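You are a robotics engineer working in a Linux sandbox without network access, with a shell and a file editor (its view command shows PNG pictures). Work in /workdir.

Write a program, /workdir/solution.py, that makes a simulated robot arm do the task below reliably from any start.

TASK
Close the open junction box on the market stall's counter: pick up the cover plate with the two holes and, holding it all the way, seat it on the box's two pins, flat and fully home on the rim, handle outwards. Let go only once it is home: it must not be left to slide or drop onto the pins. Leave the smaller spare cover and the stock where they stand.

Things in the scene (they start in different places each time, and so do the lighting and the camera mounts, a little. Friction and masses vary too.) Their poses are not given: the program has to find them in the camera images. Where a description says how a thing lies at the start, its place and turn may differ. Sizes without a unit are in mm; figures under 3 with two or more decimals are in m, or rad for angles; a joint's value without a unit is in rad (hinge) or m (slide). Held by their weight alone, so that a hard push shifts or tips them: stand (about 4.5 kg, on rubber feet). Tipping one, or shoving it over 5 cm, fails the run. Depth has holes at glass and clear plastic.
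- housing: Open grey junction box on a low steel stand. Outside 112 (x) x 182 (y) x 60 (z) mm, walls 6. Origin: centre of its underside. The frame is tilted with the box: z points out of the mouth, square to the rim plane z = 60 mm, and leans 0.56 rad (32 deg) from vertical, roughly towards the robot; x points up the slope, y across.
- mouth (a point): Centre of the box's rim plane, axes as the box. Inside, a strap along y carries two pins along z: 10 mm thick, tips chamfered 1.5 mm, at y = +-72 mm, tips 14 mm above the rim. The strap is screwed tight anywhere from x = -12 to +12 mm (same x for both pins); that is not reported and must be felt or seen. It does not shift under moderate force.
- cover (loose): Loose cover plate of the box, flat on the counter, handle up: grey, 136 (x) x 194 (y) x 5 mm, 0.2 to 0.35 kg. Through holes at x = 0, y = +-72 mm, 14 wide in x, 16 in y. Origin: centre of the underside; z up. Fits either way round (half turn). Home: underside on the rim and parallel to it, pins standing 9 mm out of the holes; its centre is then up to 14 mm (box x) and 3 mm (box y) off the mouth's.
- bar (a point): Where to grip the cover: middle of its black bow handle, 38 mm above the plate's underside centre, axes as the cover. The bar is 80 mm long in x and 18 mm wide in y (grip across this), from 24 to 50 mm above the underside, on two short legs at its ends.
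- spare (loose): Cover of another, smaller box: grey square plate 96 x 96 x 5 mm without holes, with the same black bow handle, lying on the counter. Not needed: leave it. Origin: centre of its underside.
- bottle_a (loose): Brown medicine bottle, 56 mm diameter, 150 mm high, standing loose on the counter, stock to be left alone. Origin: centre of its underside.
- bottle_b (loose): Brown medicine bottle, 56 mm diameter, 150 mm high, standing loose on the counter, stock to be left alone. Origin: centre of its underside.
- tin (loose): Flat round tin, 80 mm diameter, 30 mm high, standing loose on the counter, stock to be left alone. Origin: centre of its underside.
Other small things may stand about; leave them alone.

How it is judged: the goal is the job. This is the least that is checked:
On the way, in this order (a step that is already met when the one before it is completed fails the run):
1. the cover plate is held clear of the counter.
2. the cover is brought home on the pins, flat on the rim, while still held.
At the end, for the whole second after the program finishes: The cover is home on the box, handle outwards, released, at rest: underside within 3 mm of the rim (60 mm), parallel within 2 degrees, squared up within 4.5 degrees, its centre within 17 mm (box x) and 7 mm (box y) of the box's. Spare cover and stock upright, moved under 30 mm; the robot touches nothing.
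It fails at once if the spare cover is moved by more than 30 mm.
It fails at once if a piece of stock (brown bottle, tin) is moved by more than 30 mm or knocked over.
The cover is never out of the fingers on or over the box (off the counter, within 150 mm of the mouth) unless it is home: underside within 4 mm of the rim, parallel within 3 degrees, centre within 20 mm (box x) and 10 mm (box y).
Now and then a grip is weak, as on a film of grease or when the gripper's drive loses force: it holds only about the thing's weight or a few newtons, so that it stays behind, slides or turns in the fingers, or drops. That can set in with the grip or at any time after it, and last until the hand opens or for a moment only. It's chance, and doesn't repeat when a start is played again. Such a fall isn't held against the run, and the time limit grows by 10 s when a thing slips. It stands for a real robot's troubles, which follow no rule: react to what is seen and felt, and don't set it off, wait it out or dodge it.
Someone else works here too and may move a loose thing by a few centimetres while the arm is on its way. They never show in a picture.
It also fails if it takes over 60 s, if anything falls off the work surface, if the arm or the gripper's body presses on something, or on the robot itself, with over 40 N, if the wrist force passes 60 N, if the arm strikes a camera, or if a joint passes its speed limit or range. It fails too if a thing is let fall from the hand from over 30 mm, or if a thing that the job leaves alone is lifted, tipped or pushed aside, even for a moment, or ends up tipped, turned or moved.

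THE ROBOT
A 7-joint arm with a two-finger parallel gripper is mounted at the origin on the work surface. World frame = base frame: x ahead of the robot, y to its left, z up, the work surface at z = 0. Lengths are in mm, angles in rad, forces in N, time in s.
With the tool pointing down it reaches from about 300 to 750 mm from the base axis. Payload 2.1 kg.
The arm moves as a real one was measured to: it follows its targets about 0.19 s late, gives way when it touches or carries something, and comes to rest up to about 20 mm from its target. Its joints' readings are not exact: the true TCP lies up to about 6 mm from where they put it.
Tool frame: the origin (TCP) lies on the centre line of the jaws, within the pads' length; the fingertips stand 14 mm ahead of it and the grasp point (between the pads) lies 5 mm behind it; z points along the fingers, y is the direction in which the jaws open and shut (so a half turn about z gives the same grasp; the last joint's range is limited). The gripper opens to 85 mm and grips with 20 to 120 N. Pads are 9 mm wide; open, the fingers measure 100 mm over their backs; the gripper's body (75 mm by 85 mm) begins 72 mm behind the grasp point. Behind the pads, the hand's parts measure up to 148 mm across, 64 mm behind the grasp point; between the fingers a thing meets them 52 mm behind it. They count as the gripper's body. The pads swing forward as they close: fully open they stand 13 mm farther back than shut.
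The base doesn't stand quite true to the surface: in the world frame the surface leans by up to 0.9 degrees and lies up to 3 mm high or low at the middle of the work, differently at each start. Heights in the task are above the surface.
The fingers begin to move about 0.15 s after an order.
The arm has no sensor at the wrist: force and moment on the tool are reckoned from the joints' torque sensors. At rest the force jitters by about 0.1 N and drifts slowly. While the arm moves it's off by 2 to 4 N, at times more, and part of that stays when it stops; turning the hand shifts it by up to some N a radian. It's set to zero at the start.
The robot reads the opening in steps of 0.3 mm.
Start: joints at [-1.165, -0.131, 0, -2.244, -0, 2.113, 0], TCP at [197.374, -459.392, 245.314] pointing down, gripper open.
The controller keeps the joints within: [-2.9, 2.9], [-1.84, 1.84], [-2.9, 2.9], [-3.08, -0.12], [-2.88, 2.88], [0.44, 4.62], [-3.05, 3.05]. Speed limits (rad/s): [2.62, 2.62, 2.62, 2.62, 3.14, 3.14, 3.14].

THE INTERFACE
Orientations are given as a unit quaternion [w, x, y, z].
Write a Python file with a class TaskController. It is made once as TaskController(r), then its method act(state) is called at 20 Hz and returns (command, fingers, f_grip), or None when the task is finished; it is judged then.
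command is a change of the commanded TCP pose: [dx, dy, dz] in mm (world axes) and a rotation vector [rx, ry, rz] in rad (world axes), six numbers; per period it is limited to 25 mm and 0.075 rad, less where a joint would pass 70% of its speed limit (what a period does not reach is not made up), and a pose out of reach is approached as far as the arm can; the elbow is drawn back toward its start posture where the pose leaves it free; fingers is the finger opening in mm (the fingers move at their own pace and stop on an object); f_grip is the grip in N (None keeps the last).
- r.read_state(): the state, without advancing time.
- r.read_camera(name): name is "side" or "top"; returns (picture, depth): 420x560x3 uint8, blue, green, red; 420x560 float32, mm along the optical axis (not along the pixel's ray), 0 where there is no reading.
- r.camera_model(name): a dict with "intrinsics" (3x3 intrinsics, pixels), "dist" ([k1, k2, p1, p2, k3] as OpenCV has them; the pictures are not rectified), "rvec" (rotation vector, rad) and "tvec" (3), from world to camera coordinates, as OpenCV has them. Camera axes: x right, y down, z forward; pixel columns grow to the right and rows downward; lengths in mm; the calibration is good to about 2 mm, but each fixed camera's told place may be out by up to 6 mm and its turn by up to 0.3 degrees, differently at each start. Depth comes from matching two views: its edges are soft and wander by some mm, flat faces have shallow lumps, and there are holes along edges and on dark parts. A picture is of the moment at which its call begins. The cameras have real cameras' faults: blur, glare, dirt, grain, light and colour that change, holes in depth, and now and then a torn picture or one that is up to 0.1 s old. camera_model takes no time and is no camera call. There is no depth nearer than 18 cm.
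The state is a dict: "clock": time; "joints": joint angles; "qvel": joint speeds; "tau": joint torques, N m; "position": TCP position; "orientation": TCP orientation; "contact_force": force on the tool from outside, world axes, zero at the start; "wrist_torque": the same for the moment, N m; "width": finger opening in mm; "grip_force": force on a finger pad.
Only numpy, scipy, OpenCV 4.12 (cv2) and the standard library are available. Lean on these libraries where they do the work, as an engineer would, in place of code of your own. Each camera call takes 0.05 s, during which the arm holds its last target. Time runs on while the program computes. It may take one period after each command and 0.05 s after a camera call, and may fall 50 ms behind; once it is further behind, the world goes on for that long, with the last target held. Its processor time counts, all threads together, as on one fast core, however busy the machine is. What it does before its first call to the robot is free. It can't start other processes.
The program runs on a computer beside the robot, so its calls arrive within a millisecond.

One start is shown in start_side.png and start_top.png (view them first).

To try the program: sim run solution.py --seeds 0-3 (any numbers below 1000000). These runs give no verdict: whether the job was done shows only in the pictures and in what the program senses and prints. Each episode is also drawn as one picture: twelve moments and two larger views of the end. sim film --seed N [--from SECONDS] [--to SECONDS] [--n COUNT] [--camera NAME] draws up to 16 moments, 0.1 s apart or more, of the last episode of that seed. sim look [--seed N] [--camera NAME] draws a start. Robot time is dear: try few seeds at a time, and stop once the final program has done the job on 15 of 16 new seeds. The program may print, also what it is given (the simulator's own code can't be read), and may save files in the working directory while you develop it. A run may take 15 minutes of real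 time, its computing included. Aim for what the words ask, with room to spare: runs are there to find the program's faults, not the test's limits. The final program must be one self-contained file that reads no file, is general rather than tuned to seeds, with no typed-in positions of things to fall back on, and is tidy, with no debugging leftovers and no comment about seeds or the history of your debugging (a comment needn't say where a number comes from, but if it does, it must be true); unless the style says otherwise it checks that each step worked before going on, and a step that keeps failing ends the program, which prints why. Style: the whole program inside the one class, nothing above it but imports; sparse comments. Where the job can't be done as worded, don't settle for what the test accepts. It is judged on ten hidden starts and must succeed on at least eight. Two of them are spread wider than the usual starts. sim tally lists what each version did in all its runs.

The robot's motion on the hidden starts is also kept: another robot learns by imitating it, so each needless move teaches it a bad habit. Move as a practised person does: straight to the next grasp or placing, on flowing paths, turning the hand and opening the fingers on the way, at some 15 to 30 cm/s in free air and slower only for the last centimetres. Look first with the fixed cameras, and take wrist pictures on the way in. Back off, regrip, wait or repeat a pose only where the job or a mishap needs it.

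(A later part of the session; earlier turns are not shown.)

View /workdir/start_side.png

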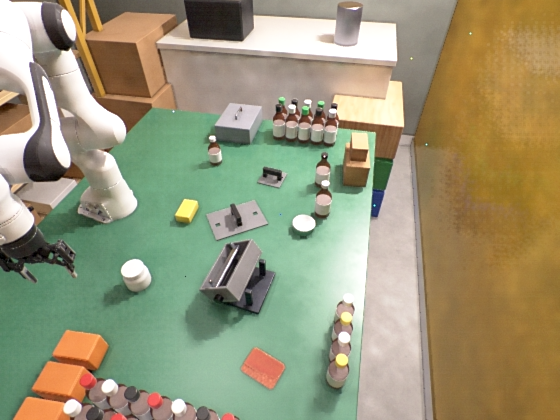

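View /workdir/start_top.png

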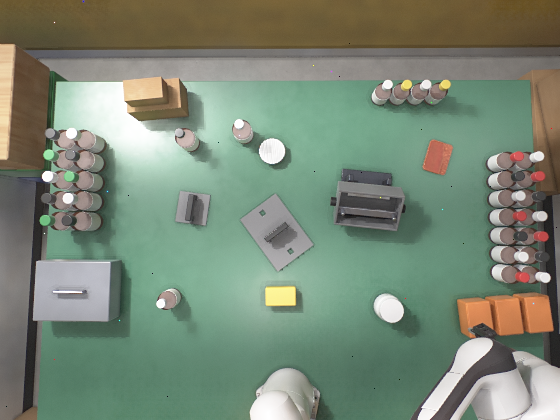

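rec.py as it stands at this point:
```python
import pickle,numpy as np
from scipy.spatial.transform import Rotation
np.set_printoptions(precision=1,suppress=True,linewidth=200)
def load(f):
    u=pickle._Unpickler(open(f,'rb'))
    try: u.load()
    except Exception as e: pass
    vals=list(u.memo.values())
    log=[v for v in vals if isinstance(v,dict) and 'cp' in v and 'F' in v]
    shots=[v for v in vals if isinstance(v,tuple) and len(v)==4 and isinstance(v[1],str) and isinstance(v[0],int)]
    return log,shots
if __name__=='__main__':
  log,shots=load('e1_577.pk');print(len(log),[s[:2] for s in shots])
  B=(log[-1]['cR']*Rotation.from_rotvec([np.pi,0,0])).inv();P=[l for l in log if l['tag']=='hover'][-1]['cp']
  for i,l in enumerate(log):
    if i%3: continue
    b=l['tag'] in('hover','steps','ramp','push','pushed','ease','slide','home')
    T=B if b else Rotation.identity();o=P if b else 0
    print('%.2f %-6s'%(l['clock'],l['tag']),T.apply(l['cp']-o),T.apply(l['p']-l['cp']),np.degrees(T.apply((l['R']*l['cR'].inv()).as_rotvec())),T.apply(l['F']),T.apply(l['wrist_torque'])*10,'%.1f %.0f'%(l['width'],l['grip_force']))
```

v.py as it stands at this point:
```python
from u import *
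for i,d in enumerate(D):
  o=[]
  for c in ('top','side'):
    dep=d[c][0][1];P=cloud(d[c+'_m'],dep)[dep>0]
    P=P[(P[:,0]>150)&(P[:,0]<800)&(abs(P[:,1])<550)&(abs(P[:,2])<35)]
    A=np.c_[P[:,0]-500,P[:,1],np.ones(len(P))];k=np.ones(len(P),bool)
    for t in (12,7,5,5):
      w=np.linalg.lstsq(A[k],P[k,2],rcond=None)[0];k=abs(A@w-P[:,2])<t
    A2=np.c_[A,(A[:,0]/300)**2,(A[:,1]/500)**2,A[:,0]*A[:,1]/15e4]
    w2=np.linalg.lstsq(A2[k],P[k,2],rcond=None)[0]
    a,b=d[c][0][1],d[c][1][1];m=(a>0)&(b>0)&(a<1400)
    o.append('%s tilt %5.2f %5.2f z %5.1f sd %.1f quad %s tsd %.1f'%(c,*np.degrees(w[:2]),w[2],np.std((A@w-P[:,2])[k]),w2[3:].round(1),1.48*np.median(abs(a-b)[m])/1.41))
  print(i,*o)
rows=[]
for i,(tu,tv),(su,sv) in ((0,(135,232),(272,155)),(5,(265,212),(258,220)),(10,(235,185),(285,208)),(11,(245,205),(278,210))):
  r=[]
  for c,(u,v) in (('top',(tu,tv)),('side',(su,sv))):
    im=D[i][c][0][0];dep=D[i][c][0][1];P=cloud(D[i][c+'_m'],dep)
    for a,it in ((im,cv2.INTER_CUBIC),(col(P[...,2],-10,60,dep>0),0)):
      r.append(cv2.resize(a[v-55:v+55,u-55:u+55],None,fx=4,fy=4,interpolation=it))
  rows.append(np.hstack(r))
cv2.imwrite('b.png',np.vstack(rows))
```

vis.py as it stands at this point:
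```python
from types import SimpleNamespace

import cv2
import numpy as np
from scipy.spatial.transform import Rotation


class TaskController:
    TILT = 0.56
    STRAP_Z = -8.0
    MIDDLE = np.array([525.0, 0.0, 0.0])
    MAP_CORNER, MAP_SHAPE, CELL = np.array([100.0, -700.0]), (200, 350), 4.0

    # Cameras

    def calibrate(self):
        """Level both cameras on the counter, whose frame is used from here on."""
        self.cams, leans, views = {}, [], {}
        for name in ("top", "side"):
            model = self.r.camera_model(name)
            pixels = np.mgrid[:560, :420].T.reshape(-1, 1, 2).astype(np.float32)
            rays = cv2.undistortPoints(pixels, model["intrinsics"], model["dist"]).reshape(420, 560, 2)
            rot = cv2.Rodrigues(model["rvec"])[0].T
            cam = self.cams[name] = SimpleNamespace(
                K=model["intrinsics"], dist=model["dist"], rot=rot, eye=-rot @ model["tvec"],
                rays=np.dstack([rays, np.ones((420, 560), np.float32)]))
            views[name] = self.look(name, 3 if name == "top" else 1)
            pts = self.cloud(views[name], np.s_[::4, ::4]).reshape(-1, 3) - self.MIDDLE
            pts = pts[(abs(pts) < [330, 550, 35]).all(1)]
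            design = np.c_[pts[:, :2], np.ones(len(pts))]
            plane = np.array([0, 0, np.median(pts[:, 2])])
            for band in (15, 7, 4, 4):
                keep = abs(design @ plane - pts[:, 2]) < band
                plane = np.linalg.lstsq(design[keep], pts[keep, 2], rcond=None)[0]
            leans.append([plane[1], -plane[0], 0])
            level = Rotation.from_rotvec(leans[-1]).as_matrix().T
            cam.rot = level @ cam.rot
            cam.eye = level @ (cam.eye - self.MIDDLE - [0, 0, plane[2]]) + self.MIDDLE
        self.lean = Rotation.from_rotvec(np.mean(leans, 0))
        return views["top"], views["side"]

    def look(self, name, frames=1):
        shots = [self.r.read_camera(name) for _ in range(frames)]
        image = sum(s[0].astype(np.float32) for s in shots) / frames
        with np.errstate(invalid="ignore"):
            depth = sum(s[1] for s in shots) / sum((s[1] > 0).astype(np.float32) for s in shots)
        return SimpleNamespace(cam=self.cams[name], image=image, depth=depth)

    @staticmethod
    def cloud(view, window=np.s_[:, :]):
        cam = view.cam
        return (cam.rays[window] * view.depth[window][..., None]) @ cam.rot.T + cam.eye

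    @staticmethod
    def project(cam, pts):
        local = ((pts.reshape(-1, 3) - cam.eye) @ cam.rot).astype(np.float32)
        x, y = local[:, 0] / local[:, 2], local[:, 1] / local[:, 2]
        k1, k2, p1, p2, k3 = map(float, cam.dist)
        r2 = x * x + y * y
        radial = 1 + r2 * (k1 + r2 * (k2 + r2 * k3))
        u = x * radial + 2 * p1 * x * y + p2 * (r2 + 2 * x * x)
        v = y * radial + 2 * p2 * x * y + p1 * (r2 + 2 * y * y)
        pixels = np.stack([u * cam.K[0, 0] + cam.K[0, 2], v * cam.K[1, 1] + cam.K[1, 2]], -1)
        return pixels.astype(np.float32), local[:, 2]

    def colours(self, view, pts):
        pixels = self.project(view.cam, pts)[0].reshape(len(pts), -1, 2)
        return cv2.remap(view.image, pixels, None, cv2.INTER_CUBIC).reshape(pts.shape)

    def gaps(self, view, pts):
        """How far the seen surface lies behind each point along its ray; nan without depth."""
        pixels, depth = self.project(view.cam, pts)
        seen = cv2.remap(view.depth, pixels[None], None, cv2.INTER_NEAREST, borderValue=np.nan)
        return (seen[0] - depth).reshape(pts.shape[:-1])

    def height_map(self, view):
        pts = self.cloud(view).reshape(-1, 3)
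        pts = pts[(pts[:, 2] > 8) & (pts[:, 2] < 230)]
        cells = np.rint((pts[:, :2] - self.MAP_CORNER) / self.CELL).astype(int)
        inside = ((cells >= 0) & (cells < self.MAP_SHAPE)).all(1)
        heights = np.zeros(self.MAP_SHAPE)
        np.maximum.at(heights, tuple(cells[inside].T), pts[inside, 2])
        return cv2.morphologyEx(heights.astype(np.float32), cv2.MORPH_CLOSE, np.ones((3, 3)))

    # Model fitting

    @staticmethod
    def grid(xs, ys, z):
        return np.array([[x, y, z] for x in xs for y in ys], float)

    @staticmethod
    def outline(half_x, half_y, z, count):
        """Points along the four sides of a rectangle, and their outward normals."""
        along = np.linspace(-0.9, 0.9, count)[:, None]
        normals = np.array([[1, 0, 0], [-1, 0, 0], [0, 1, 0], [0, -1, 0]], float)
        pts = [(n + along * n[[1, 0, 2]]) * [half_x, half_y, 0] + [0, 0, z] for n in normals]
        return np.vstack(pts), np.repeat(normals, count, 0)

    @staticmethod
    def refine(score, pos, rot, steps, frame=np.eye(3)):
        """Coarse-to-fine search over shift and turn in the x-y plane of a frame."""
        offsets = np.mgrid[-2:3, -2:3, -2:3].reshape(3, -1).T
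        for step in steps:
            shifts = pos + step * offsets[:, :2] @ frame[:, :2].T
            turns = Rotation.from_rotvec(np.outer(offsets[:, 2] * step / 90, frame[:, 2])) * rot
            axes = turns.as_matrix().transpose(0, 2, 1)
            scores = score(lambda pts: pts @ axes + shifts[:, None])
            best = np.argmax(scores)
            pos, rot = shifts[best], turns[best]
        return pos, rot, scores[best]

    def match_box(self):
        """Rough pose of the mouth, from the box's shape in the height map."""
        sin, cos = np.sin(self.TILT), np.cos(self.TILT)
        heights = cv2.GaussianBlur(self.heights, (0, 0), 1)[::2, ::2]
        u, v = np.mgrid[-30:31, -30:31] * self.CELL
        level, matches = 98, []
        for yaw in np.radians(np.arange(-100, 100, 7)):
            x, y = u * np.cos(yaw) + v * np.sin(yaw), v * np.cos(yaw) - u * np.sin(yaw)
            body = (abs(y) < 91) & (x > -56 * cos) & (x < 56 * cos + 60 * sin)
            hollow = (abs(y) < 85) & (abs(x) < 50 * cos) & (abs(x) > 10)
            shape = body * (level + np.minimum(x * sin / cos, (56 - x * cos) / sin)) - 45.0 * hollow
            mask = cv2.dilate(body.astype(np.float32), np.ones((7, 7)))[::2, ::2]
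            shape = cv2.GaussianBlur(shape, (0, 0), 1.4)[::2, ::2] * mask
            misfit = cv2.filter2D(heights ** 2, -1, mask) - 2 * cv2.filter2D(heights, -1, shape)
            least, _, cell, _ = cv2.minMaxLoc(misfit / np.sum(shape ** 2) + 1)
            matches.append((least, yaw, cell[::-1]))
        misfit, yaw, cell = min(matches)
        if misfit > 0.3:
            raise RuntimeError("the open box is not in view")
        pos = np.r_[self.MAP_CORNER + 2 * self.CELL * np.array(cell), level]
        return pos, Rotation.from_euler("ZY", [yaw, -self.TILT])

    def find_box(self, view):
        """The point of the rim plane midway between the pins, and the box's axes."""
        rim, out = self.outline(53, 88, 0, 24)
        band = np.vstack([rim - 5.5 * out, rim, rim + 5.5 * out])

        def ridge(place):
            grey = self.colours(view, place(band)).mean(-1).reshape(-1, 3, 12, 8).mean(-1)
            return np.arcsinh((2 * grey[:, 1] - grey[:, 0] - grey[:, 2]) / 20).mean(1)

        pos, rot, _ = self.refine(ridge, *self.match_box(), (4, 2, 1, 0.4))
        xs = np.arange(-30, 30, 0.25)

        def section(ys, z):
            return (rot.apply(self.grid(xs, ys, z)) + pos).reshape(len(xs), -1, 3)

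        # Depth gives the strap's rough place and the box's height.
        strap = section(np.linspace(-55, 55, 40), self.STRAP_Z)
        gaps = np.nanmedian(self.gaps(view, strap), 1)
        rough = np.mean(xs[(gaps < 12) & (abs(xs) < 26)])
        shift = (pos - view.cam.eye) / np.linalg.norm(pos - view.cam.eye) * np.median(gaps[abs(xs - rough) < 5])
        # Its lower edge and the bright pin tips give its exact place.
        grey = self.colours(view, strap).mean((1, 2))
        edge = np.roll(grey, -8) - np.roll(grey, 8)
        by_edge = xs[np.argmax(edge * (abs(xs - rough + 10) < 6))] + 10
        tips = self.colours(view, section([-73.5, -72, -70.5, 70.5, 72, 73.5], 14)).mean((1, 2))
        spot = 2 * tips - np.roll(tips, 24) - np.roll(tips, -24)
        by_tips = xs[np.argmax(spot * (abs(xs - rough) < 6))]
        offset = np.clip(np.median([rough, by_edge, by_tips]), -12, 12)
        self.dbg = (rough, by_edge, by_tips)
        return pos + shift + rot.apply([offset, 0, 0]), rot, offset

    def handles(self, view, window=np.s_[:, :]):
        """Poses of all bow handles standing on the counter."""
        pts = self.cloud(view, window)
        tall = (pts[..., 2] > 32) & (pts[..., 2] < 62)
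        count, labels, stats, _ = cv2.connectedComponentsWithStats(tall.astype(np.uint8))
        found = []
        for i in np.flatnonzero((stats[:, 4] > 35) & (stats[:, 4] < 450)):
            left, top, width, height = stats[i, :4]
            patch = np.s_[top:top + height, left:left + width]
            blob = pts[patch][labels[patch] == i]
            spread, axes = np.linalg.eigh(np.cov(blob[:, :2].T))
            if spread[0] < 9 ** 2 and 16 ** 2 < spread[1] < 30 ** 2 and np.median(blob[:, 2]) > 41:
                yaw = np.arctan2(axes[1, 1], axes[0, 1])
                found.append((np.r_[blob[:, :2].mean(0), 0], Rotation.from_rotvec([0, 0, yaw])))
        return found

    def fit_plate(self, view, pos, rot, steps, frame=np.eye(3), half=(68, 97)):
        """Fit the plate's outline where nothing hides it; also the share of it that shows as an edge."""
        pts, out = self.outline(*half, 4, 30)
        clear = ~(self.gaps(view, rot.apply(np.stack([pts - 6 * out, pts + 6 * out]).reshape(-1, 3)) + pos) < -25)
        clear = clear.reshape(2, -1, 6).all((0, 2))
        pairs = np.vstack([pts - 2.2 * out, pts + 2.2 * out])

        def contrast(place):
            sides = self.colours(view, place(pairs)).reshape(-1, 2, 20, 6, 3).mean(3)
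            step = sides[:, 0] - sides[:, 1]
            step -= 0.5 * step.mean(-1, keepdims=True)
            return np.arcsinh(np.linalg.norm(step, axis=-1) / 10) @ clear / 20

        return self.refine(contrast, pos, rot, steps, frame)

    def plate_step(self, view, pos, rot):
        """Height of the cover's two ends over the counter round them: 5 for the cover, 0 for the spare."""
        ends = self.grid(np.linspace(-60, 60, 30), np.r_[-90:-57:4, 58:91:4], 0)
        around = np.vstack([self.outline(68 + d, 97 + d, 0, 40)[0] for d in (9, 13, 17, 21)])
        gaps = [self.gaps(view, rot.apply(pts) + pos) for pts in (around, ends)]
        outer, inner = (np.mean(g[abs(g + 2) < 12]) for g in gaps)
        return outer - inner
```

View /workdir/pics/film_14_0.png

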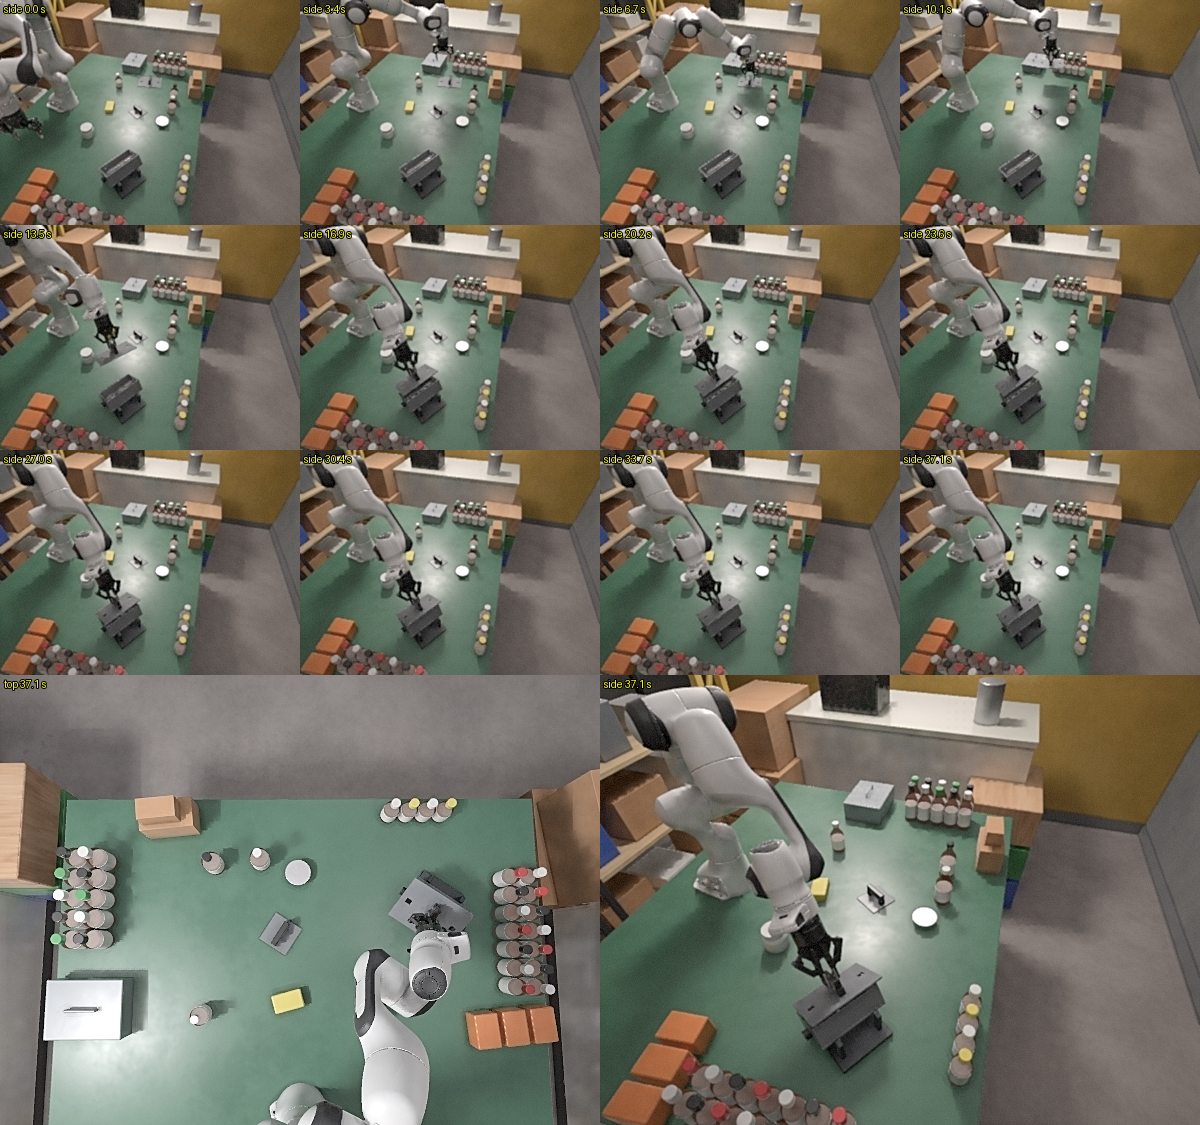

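```bash
cd /workdir; cat > v.py <<'E'
from rec import *
from vis import *
c=TaskController();rows=[]
for f in('e1_577.pk','e1_593.pk'):
  log,shots=load(f)
  for vi in (2,3):
    r=[]
    for s in shots:
      if s[1] in('over','over2','down','carry','hover'):
        l=log[s[0]-1];p=l['p']+l['R'].apply([0,0,33]) if s[1] in('carry','hover') else np.r_[l['p'][:2],0]
        u,v=c.project(s[vi].cam,p)[0][0].astype(int)
        r.append(cv2.resize(s[vi].image[v-60:v+60,u-60:u+60].astype(np.uint8),None,fx=3.2,fy=3.2,interpolation=cv2.INTER_CUBIC))
    rows.append(np.hstack(r))
cv2.imwrite('a.png',np.vstack(rows))
B=(log[-1]['cR']*Rotation.from_rotvec([np.pi,0,0])).inv();P=[l for l in log if l['tag']=='hover'][-1]['cp']
for i,l in enumerate(log):
    if i%8==0 and l['tag'] in('hover','steps','ramp','push','pushed','ease','slide','home'):
      T=B;print('%.2f %-6s'%(l['clock'],l['tag']),T.apply(l['cp']-P),T.apply(l['p']-P),np.degrees(T.apply((l['R']*l['cR'].inv()).as_rotvec())),T.apply(l['F']),T.apply(l['wrist_torque'])*10)
E
python3 v.py
```

View /workdir/a.png

```text
14.82 hover  [ 0.   0.  53.9] [-12.5   3.3  68.5] [ 0.8  1.6 -0.3] [-0.   5.9 -0.5] [1.5 9.8 4.9]
15.22 hover  [ 0.   0.  11.7] [-15.4   6.8  37.7] [ 1.4  1.1 -0.7] [-2.   4.9 -2.7] [ 1.4 12.3  3.7]
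15.62 hover  [0. 0. 0.] [-15.3   4.5   0.1] [ 0.9  1.6 -0.3] [-2.6  3.7 -1.5] [ 0.5 10.8  2.8]
16.02 hover  [0. 0. 0.] [-13.4   3.9  -5.4] [ 0.7  1.7 -0.2] [-3.2  4.4  0.4] [0.5 9.9 3.1]
16.43 hover  [0. 0. 0.] [-13.3   3.6  -5.8] [ 0.8  1.7 -0.3] [-2.6  3.4  0.4] [0.1 9.8 2.4]
16.93 steps  [ 2. -0. -0.] [-11.7   3.8  -5.8] [ 0.8  1.5 -0.3] [-2.6  4.2  0. ] [ 0.4 10.   3.1]
17.32 steps  [ 4. -0. -0.] [-10.9   4.   -6. ] [ 0.9  1.4 -0.4] [-2.5  4.3  0.4] [0.2 9.9 3.3]
17.73 steps  [ 4. -0. -0.] [-8.6  4.2 -5.7] [ 1.   1.2 -0.4] [-1.9  5.1 -0.4] [ 0.8 10.2  3.9]
18.12 steps  [ 6. -0. -0.] [-7.4  3.9 -5.6] [ 1.   1.2 -0. ] [-1.3  4.1 -0.1] [0.4 9.9 3.3]
18.52 steps  [ 4. -0. -0.] [-6.7  3.8 -5.5] [1.  1.1 0.1] [-1.1  3.4  0.3] [0.1 9.5 2.8]
18.93 steps  [ 4. -0. -0.] [-7.   3.5 -5.6] [1.1 1.1 0. ] [-0.6  2.8 -0.3] [-0.1  9.8  2.5]
19.32 steps  [ 2. -0. -0.] [-6.9  3.4 -5.6] [ 1.1  1.1 -0. ] [-0.4  2.3 -0.8] [ 0.1 10.3  2.2]
19.73 steps  [0. 0. 0.] [-6.9  3.3 -5.7] [ 1.1  1.1 -0.1] [-0.5  2.1 -1. ] [ 0.  10.4  2. ]
20.12 steps  [0. 0. 0.] [-7.   2.9 -5.6] [ 1.1  1.  -0.2] [-0.8  1.8 -1.2] [-0.1 10.7  1.7]
20.52 steps  [-0.  3.  0.] [-7.   4.8 -6. ] [1.1 1.  0. ] [ 0.2  2.  -1.2] [-0.  10.4  1.9]
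20.93 steps  [ 0.  6. -0.] [-7.2  5.8 -6.3] [1.1 1.  0.1] [ 0.1  0.7 -0.6] [-0.7 10.2  1.1]
21.32 steps  [ 0.  6. -0.] [-7.2  8.7 -6.9] [1.1 1.  0.4] [ 0.4  2.1 -2. ] [ 0.3 11.1  2.3]
21.73 steps  [-0.  3.  0.] [-7.8  6.1 -6.5] [1.  1.  0.2] [-0.8  3.4 -1.1] [ 0.4 10.7  3.1]
22.12 steps  [0. 0. 0.] [-8.   5.4 -6.4] [1.  1.  0.1] [ 0.1  4.3 -1.4] [ 0.8 10.8  3.9]
22.52 steps  [0. 0. 0.] [-8.8  2.2 -5.9] [ 0.8  1.  -0.2] [ 0.1  4.3 -0.4] [0.5 9.9 3.9]
22.93 ramp   [ 1.7 -0.   0. ] [-8.7  2.8 -6. ] [ 0.9  1.  -0.2] [ 0.5  5.1 -0.5] [0.9 9.7 4.5]
23.32 ramp   [ 6.  0. -0.] [-8.5  3.2 -6.1] [0.9 1.  0. ] [ 0.3  4.9 -0.3] [0.7 9.8 4.3]
23.73 ramp   [10.3  0.  -0. ] [-4.7  2.9 -5.3] [0.7 1.  0.3] [-0.2  5.1 -1.5] [ 1.1 10.7  4.3]
24.12 ramp   [12.  0.  0.] [-0.9  2.7 -4.5] [0.6 0.9 0.3] [-1.1  4.1 -2.2] [ 1.1 11.7  3.4]
24.52 ramp   [12.  0.  0.] [-0.3  2.6 -4.4] [0.6 0.9 0.3] [-1.3  4.8 -1.4] [ 1.  11.2  3.8]
25.02 push   [12.   0.  -3.5] [-0.3  2.9 -4.5] [0.6 0.9 0.3] [-0.8  4.8 -1.4] [ 1.  11.   3.9]
25.43 push   [12.   0.  -7.5] [-1.   3.6 -7.6] [0.7 1.1 0.3] [-0.6  5.  -0.7] [ 0.9 10.3  4.2]
25.82 push   [ 12.    0.  -11.5] [ -1.3   4.  -11.7] [0.9 1.3 0.3] [ 0.1  6.  -1.3] [ 1.2 10.5  5.2]
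26.23 push   [ 12.    0.  -15.5] [ -1.5   4.2 -15.5] [0.9 1.5 0.3] [-0.9  5.3 -2.2] [ 1.3 11.4  4.5]
26.62 push   [ 12.    0.  -19.5] [ -1.3   4.5 -19.5] [ 0.9  1.6 -0.1] [-0.5  3.8 -1.9] [ 0.9 11.1  3.2]
27.02 push   [ 12.    0.  -23.5] [ -1.2   4.5 -23.4] [ 0.9  1.5 -0.1] [-1.   4.2 -2. ] [ 1.  11.4  3.5]
27.43 push   [ 12.    0.  -27.5] [ -1.2   4.5 -27.4] [ 0.9  1.5 -0.1] [-1.1  4.5 -2.1] [ 1.1 11.4  3.6]
27.82 push   [ 12.    0.  -31.5] [ -0.3   3.8 -29.5] [ 0.7  1.3 -0.2] [-1.   4.8  1.5] [-0.2 11.   3.5]
28.23 push   [ 12.    0.  -35.5] [  0.9   3.1 -30.2] [ 0.5  1.1 -0.2] [-0.5  5.3  1.9] [-0.3 13.3  3.6]
28.62 push   [ 12.    0.  -39.5] [  2.1   2.5 -31. ] [ 0.3  0.8 -0.2] [-0.9  4.9  4.8] [-1.4 13.8  2.6]
29.02 push   [ 12.    0.  -43.5] [  2.8   2.2 -31.4] [ 0.2  0.6 -0.2] [-2.1  6.4  7.7] [ 0.2 17.   3.3]
29.43 push   [ 12.    0.  -47.5] [  3.1   2.1 -31.5] [ 0.1  0.5 -0.2] [-3.1  6.9 11.2] [ 1.8 19.7  3.1]
29.82 push   [ 12.    0.  -51.5] [  3.4   2.1 -31.6] [ 0.1  0.4 -0.1] [-3.7  7.  14.8] [ 3.4 21.6  3.1]
30.23 pushed [ 12.   0. -53.] [  3.8   2.  -31.7] [ 0.   0.2 -0.1] [-4.5  7.8 17.4] [ 4.5 23.2  3.5]
30.62 pushed [ 12.   0. -53.] [  4.1   1.9 -31.6] [-0.   0.1 -0.2] [-4.3  8.5 17.3] [ 4.5 22.9  4.3]
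31.02 ease   [ 12.    0.  -52.9] [  4.4   1.9 -31.7] [-0.   0.1 -0.2] [-4.   8.3 17.1] [ 4.4 22.6  4.5]
31.52 ease   [ 12.    0.  -49.1] [  4.6   1.8 -31.6] [ 0.   0.  -0.3] [-3.9  7.6 15.1] [ 2.9 20.9  4.3]
31.93 ease   [ 12.   0. -49.] [  4.7   1.8 -31.6] [ 0.  -0.  -0.3] [-4.   7.6 13.9] [ 2.  19.4  4.6]
32.33 slide  [ 11.6   0.  -49. ] [  4.9   1.8 -31.6] [ 0.  -0.1 -0.4] [-4.2  7.5 14.6] [ 2.1 19.4  4.3]
32.73 slide  [  9.6   0.  -49. ] [  5.1   1.7 -31.6] [ 0.  -0.1 -0.4] [-4.3  7.5 15.7] [ 2.  18.3  4.6]
33.12 slide  [  6.4   0.  -49. ] [  5.3   1.6 -31.6] [ 0.  -0.2 -0.4] [-4.8  7.6 16.7] [ 2.9 18.7  4. ]
33.52 slide  [  2.5   0.  -49. ] [  5.1   1.6 -31.6] [ 0.  -0.3 -0.2] [-3.9  7.8 17. ] [ 3.9 14.7  2.8]
33.92 slide  [ -1.4   0.  -49. ] [  4.8   1.6 -31.6] [-0.  -0.5 -0.2] [-2.4  7.4 15.8] [4.  9.7 2.3]
34.33 slide  [ -4.9   0.  -49. ] [  4.    1.3 -31.7] [-0.1 -0.8 -0.1] [-0.9  6.5 15.9] [3.8 7.3 2.3]
34.73 slide  [ -7.2   0.  -49. ] [  2.6   0.8 -31.7] [-0.1 -0.9  0. ] [-0.2  6.3 16. ] [3.6 5.4 2.8]
35.12 slide  [ -8.   0. -49.] [  1.5   0.5 -31.8] [-0.1 -1.   0.1] [ 0.8  6.8 15.9] [3.7 4.6 3.6]
35.52 slide  [ -8.   0. -49.] [  1.4   0.5 -31.7] [-0.1 -1.   0.1] [ 1.   6.6 16.1] [3.6 3.7 3.3]
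36.02 home   [ -8.    0.  -51.8] [  1.4   0.5 -31.8] [-0.1 -1.   0.1] [ 1.2  6.5 17.1] [3.9 3.1 3.3]
36.42 home   [ -8.    0.  -57.4] [  1.4   0.6 -31.9] [-0.3 -1.1  0.1] [ 0.2  6.9 21.7] [6.2 4.8 3. ]
36.83 home   [ -8.   0. -59.] [  1.4   0.5 -32. ] [-0.4 -1.2  0.1] [-1.   7.  24.5] [8.5 8.4 2.6]
```

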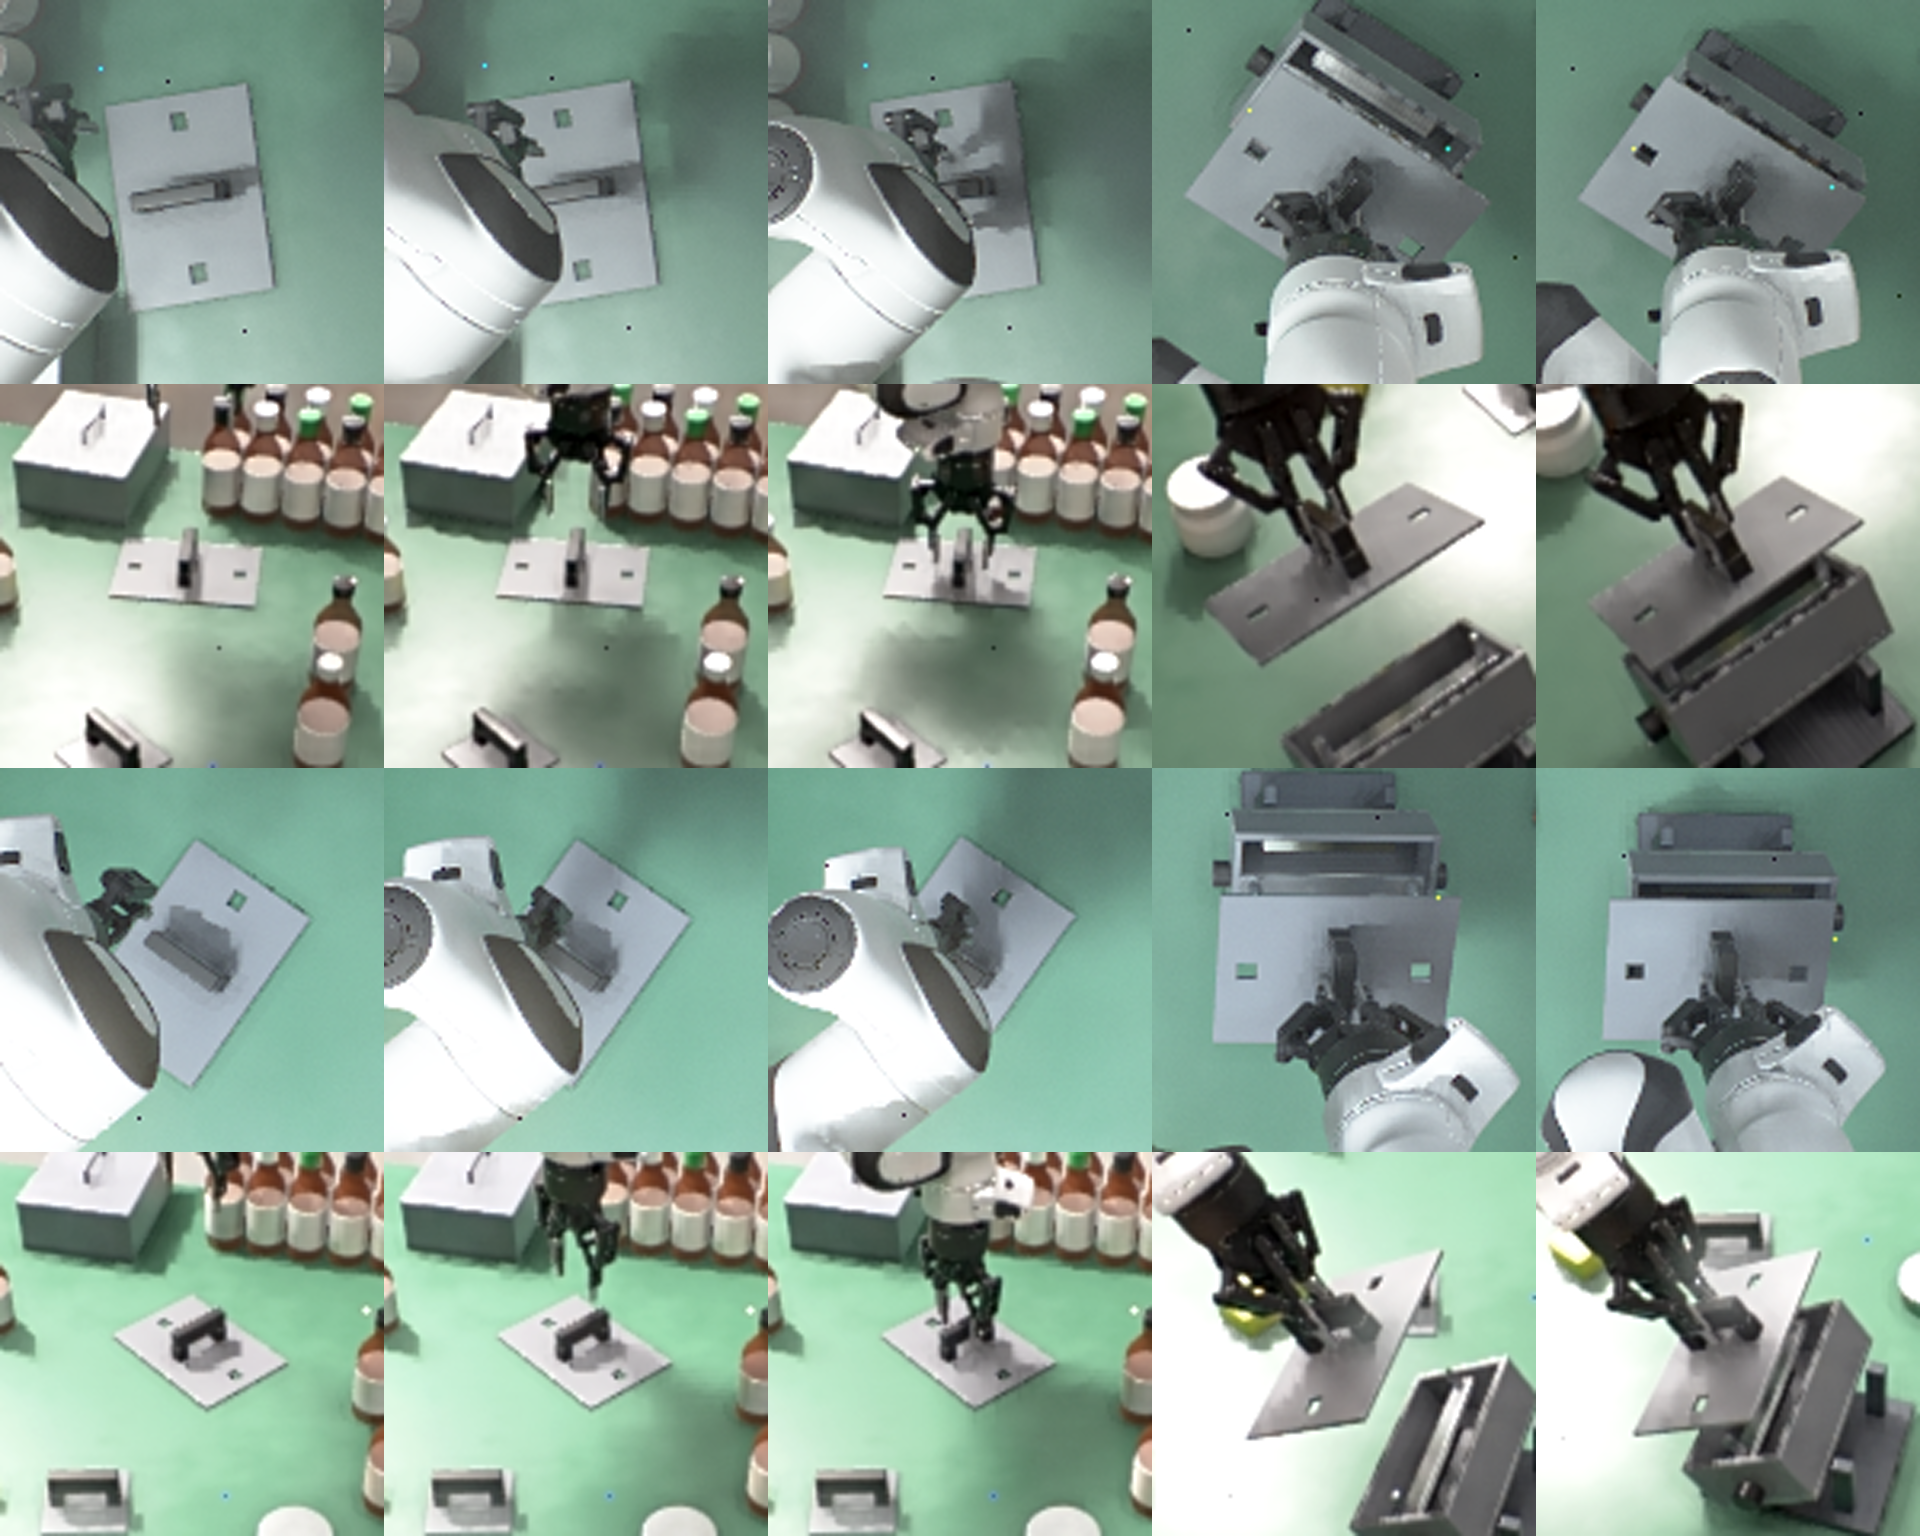

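```bash
cd /workdir; python3 - <<'E'
s=open('vis.py').read()
a=s.index("    def fit_plate");b=s.index("    def plate_step")
s=s[:a]+'''    def fit_plate(self, view, pos, rot, steps, frame=np.eye(3)):
        """Fit the cover's outline and holes where nothing hides them; also gives their mean contrast."""
        edge, out = self.outline(68, 97, 5, 30)
        hole, into = self.outline(7, 8, 4.5, 3)
        pts = np.vstack([edge, hole + [0, 72, 0], hole - [0, 72, 0]])
        out = np.vstack([out, into, into])
        margins = np.vstack([pts - 6 * out, pts + 6 * out])
        clear = ~(self.gaps(view, rot.apply(margins) + pos) < -25).reshape(2, 24, 6).any((0, 2))
        pairs = np.vstack([pts - 2.2 * out, pts + 2.2 * out])

        def contrast(place):
            sides = self.colours(view, place(pairs)).reshape(-1, 2, 24, 6, 3)
            step = np.einsum("mcpk->mck", sides[:, 0] - sides[:, 1]) / 6
            step -= 0.5 * step.mean(-1, keepdims=True)
            return np.arcsinh(np.linalg.norm(step, axis=-1) / 10) @ clear / max(clear.sum(), 10)

        return self.refine(contrast, pos, rot, steps, frame)

    def fit_face(self, view, pos, rot, bands=(14, 7, 4, 4)):
        """Lay the cover's pose onto the depth seen on its face; also gives the share of the face found."""
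        face = self.grid(np.linspace(-58, 58, 30), np.r_[-88:-17:3, 19:89:3], 5)
        world = rot.apply(face) + pos
        depth = self.project(view.cam, world)[1]
        seen = face + rot.inv().apply(world - view.cam.eye) * (self.gaps(view, world) / depth)[:, None]
        seen = seen[np.isfinite(seen[:, 2])] - [0, 0, 5]
        design, plane = np.c_[seen[:, :2], np.ones(len(seen))], np.zeros(3)
        for band in bands:
            keep = abs(design @ plane - seen[:, 2]) < band
            a = design[keep]
            plane = np.linalg.solve(a.T @ a + np.diag([3e3, 3e3, 1]), a.T @ seen[keep, 2])
        tilt = Rotation.from_rotvec([plane[1], -plane[0], 0])
        return pos + rot.apply([0, 0, plane[2]]), rot * tilt, keep.sum() / len(face)

'''+s[b:]
open('vis.py','w').write(s)
E
cat > v.py <<'E'
from rec import *
from vis import *
import time
flip=Rotation.from_rotvec([np.pi,0,0])
for f in('e1_577.pk','e1_593.pk'):
  log,shots=load(f);c=TaskController();top=shots[0][2];c.heights=c.height_map(top);bp,bR,o=c.find_box(top)
  g=[l for l in log if l['tag']=='close'][-1];print(f,o,'grasp',g['p'],np.degrees((g['R']*flip).as_euler('ZYX')))
  for s in shots:
   if s[1] in('lift','carry','hover','ramp'):
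    l=log[s[0]-1];H=l['R']*flip
    for v in s[2:]:
      p,R=l['p']-H.apply([0,0,30]),H;t=time.process_time()
      p,R,sh=c.fit_face(v,p,R);p,R,q=c.fit_plate(v,p,R,(4,2),R.as_matrix());p,R,sh=c.fit_face(v,p,R,(5,4));p,R,q=c.fit_plate(v,p,R,(1,.4),R.as_matrix())
      print(s[1],H.inv().apply(p-l['p']),np.degrees((H.inv()*R).as_rotvec()),'%.2f %.2f'%(sh,q),'box',bR.inv().apply(p-bp),np.degrees((bR.inv()*R).as_rotvec()),'%.3f'%(time.process_time()-t))
  for tag in ('ramp','pushed','home'):
    l=[l for l in log if l['tag']==tag][-1];print(tag,bR.inv().apply(l['p']-bp))
E
python3 v.py
```

```text
e1_577.pk 9.75 grasp [502.7 424.4  28.1] [-81.5  -1.3  -0.6]
lift [ -7.4   3.  -28.9] [-0.   1.7 -0.3] 0.48 2.14 box [-385.2  638.6  345.6] [-13.   30.6 -47. ] 0.016
lift [-14.8  -4.5 -26.7] [-0.   1.7  1.3] 0.81 1.51 box [-393.1  639.   352.9] [-12.6  30.8 -45.5] 0.013
carry [ -5.4   8.4 -29.1] [1.  1.1 0.8] 0.58 1.70 box [-22.8   8.  115.5] [0.6 3.1 0.6] 0.013
carry [ -0.4   2.  -24.7] [0.9 1.6 0.4] 0.93 1.80 box [-17.7   1.6 119.8] [0.5 3.7 0.2] 0.012
hover [ -6.    8.  -29.3] [0.8 1.5 0.4] 0.56 2.34 box [-23.1   8.4  39.4] [1.  3.5 0.5] 0.012
hover [ -3.4   2.  -26.1] [1.4 2.  0.9] 0.92 1.62 box [-20.3   2.4  42.5] [1.6 4.1 1. ] 0.014
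ramp [ -6.4   8.  -29.2] [1.4 1.  0.4] 0.56 2.21 box [-9.1  8.2 41.5] [1.5 2.1 0.5] 0.013
ramp [ -3.    2.  -25.8] [1.3 1.7 0.4] 0.93 1.73 box [-5.6  2.2 44.7] [1.4 2.8 0.5] 0.012
ramp [-2.1  0.2 70.5]
pushed [ 0.2 -0.3 44.1]
home [-1.6 -0.3 43.8]
e1_593.pk 1.25 grasp [522.3 346.1  29.5] [54.2  0.6 -0.3]
lift [  6.4  13.4 -30.3] [-0.1  0.1 -0.3] 0.34 2.13 box [-23.6 543.4 125.5] [14.6 29.  53.8] 0.012
lift [  1.    4.4 -31.2] [0.4 0.8 0.6] 0.58 1.74 box [-20.4 533.8 122.5] [15.  29.8 54.7] 0.012
carry [ -3.   12.4 -28.7] [ 0.3 -0.8  0.3] 0.71 2.09 box [-15.6  16.5 116.6] [1.  0.9 0. ] 0.012
carry [  2.6  -3.2 -30.8] [-0.5 -1.  -0.3] 0.75 1.77 box [-10.1   0.9 114.2] [ 0.2  0.8 -0.5] 0.012
hover [ -2.6  13.4 -28.6] [ 0.1 -0.8 -0.4] 0.67 2.18 box [-16.6  17.5  40.8] [ 0.9  0.9 -0.7] 0.012
hover [  3.6  -0.  -30.8] [ 0.3 -1.1  0.3] 0.76 1.87 box [-10.6   4.1  38.3] [ 1.1  0.5 -0.1] 0.012
ramp [ -2.6  13.6 -28.5] [ 0.1 -1.2 -0. ] 0.69 2.15 box [-3.4 16.5 42.3] [ 0.7 -0.4  0.3] 0.013
ramp [  3.    3.  -30.9] [ 0.5 -1.2 -1.3] 0.77 1.90 box [ 2.2  5.9 39.7] [ 1.1 -0.3 -1. ] 0.014
ramp [-0.3  2.6 70.6]
pushed [ 4.3  1.9 43.3]
home [ 1.4  0.5 43. ]
```

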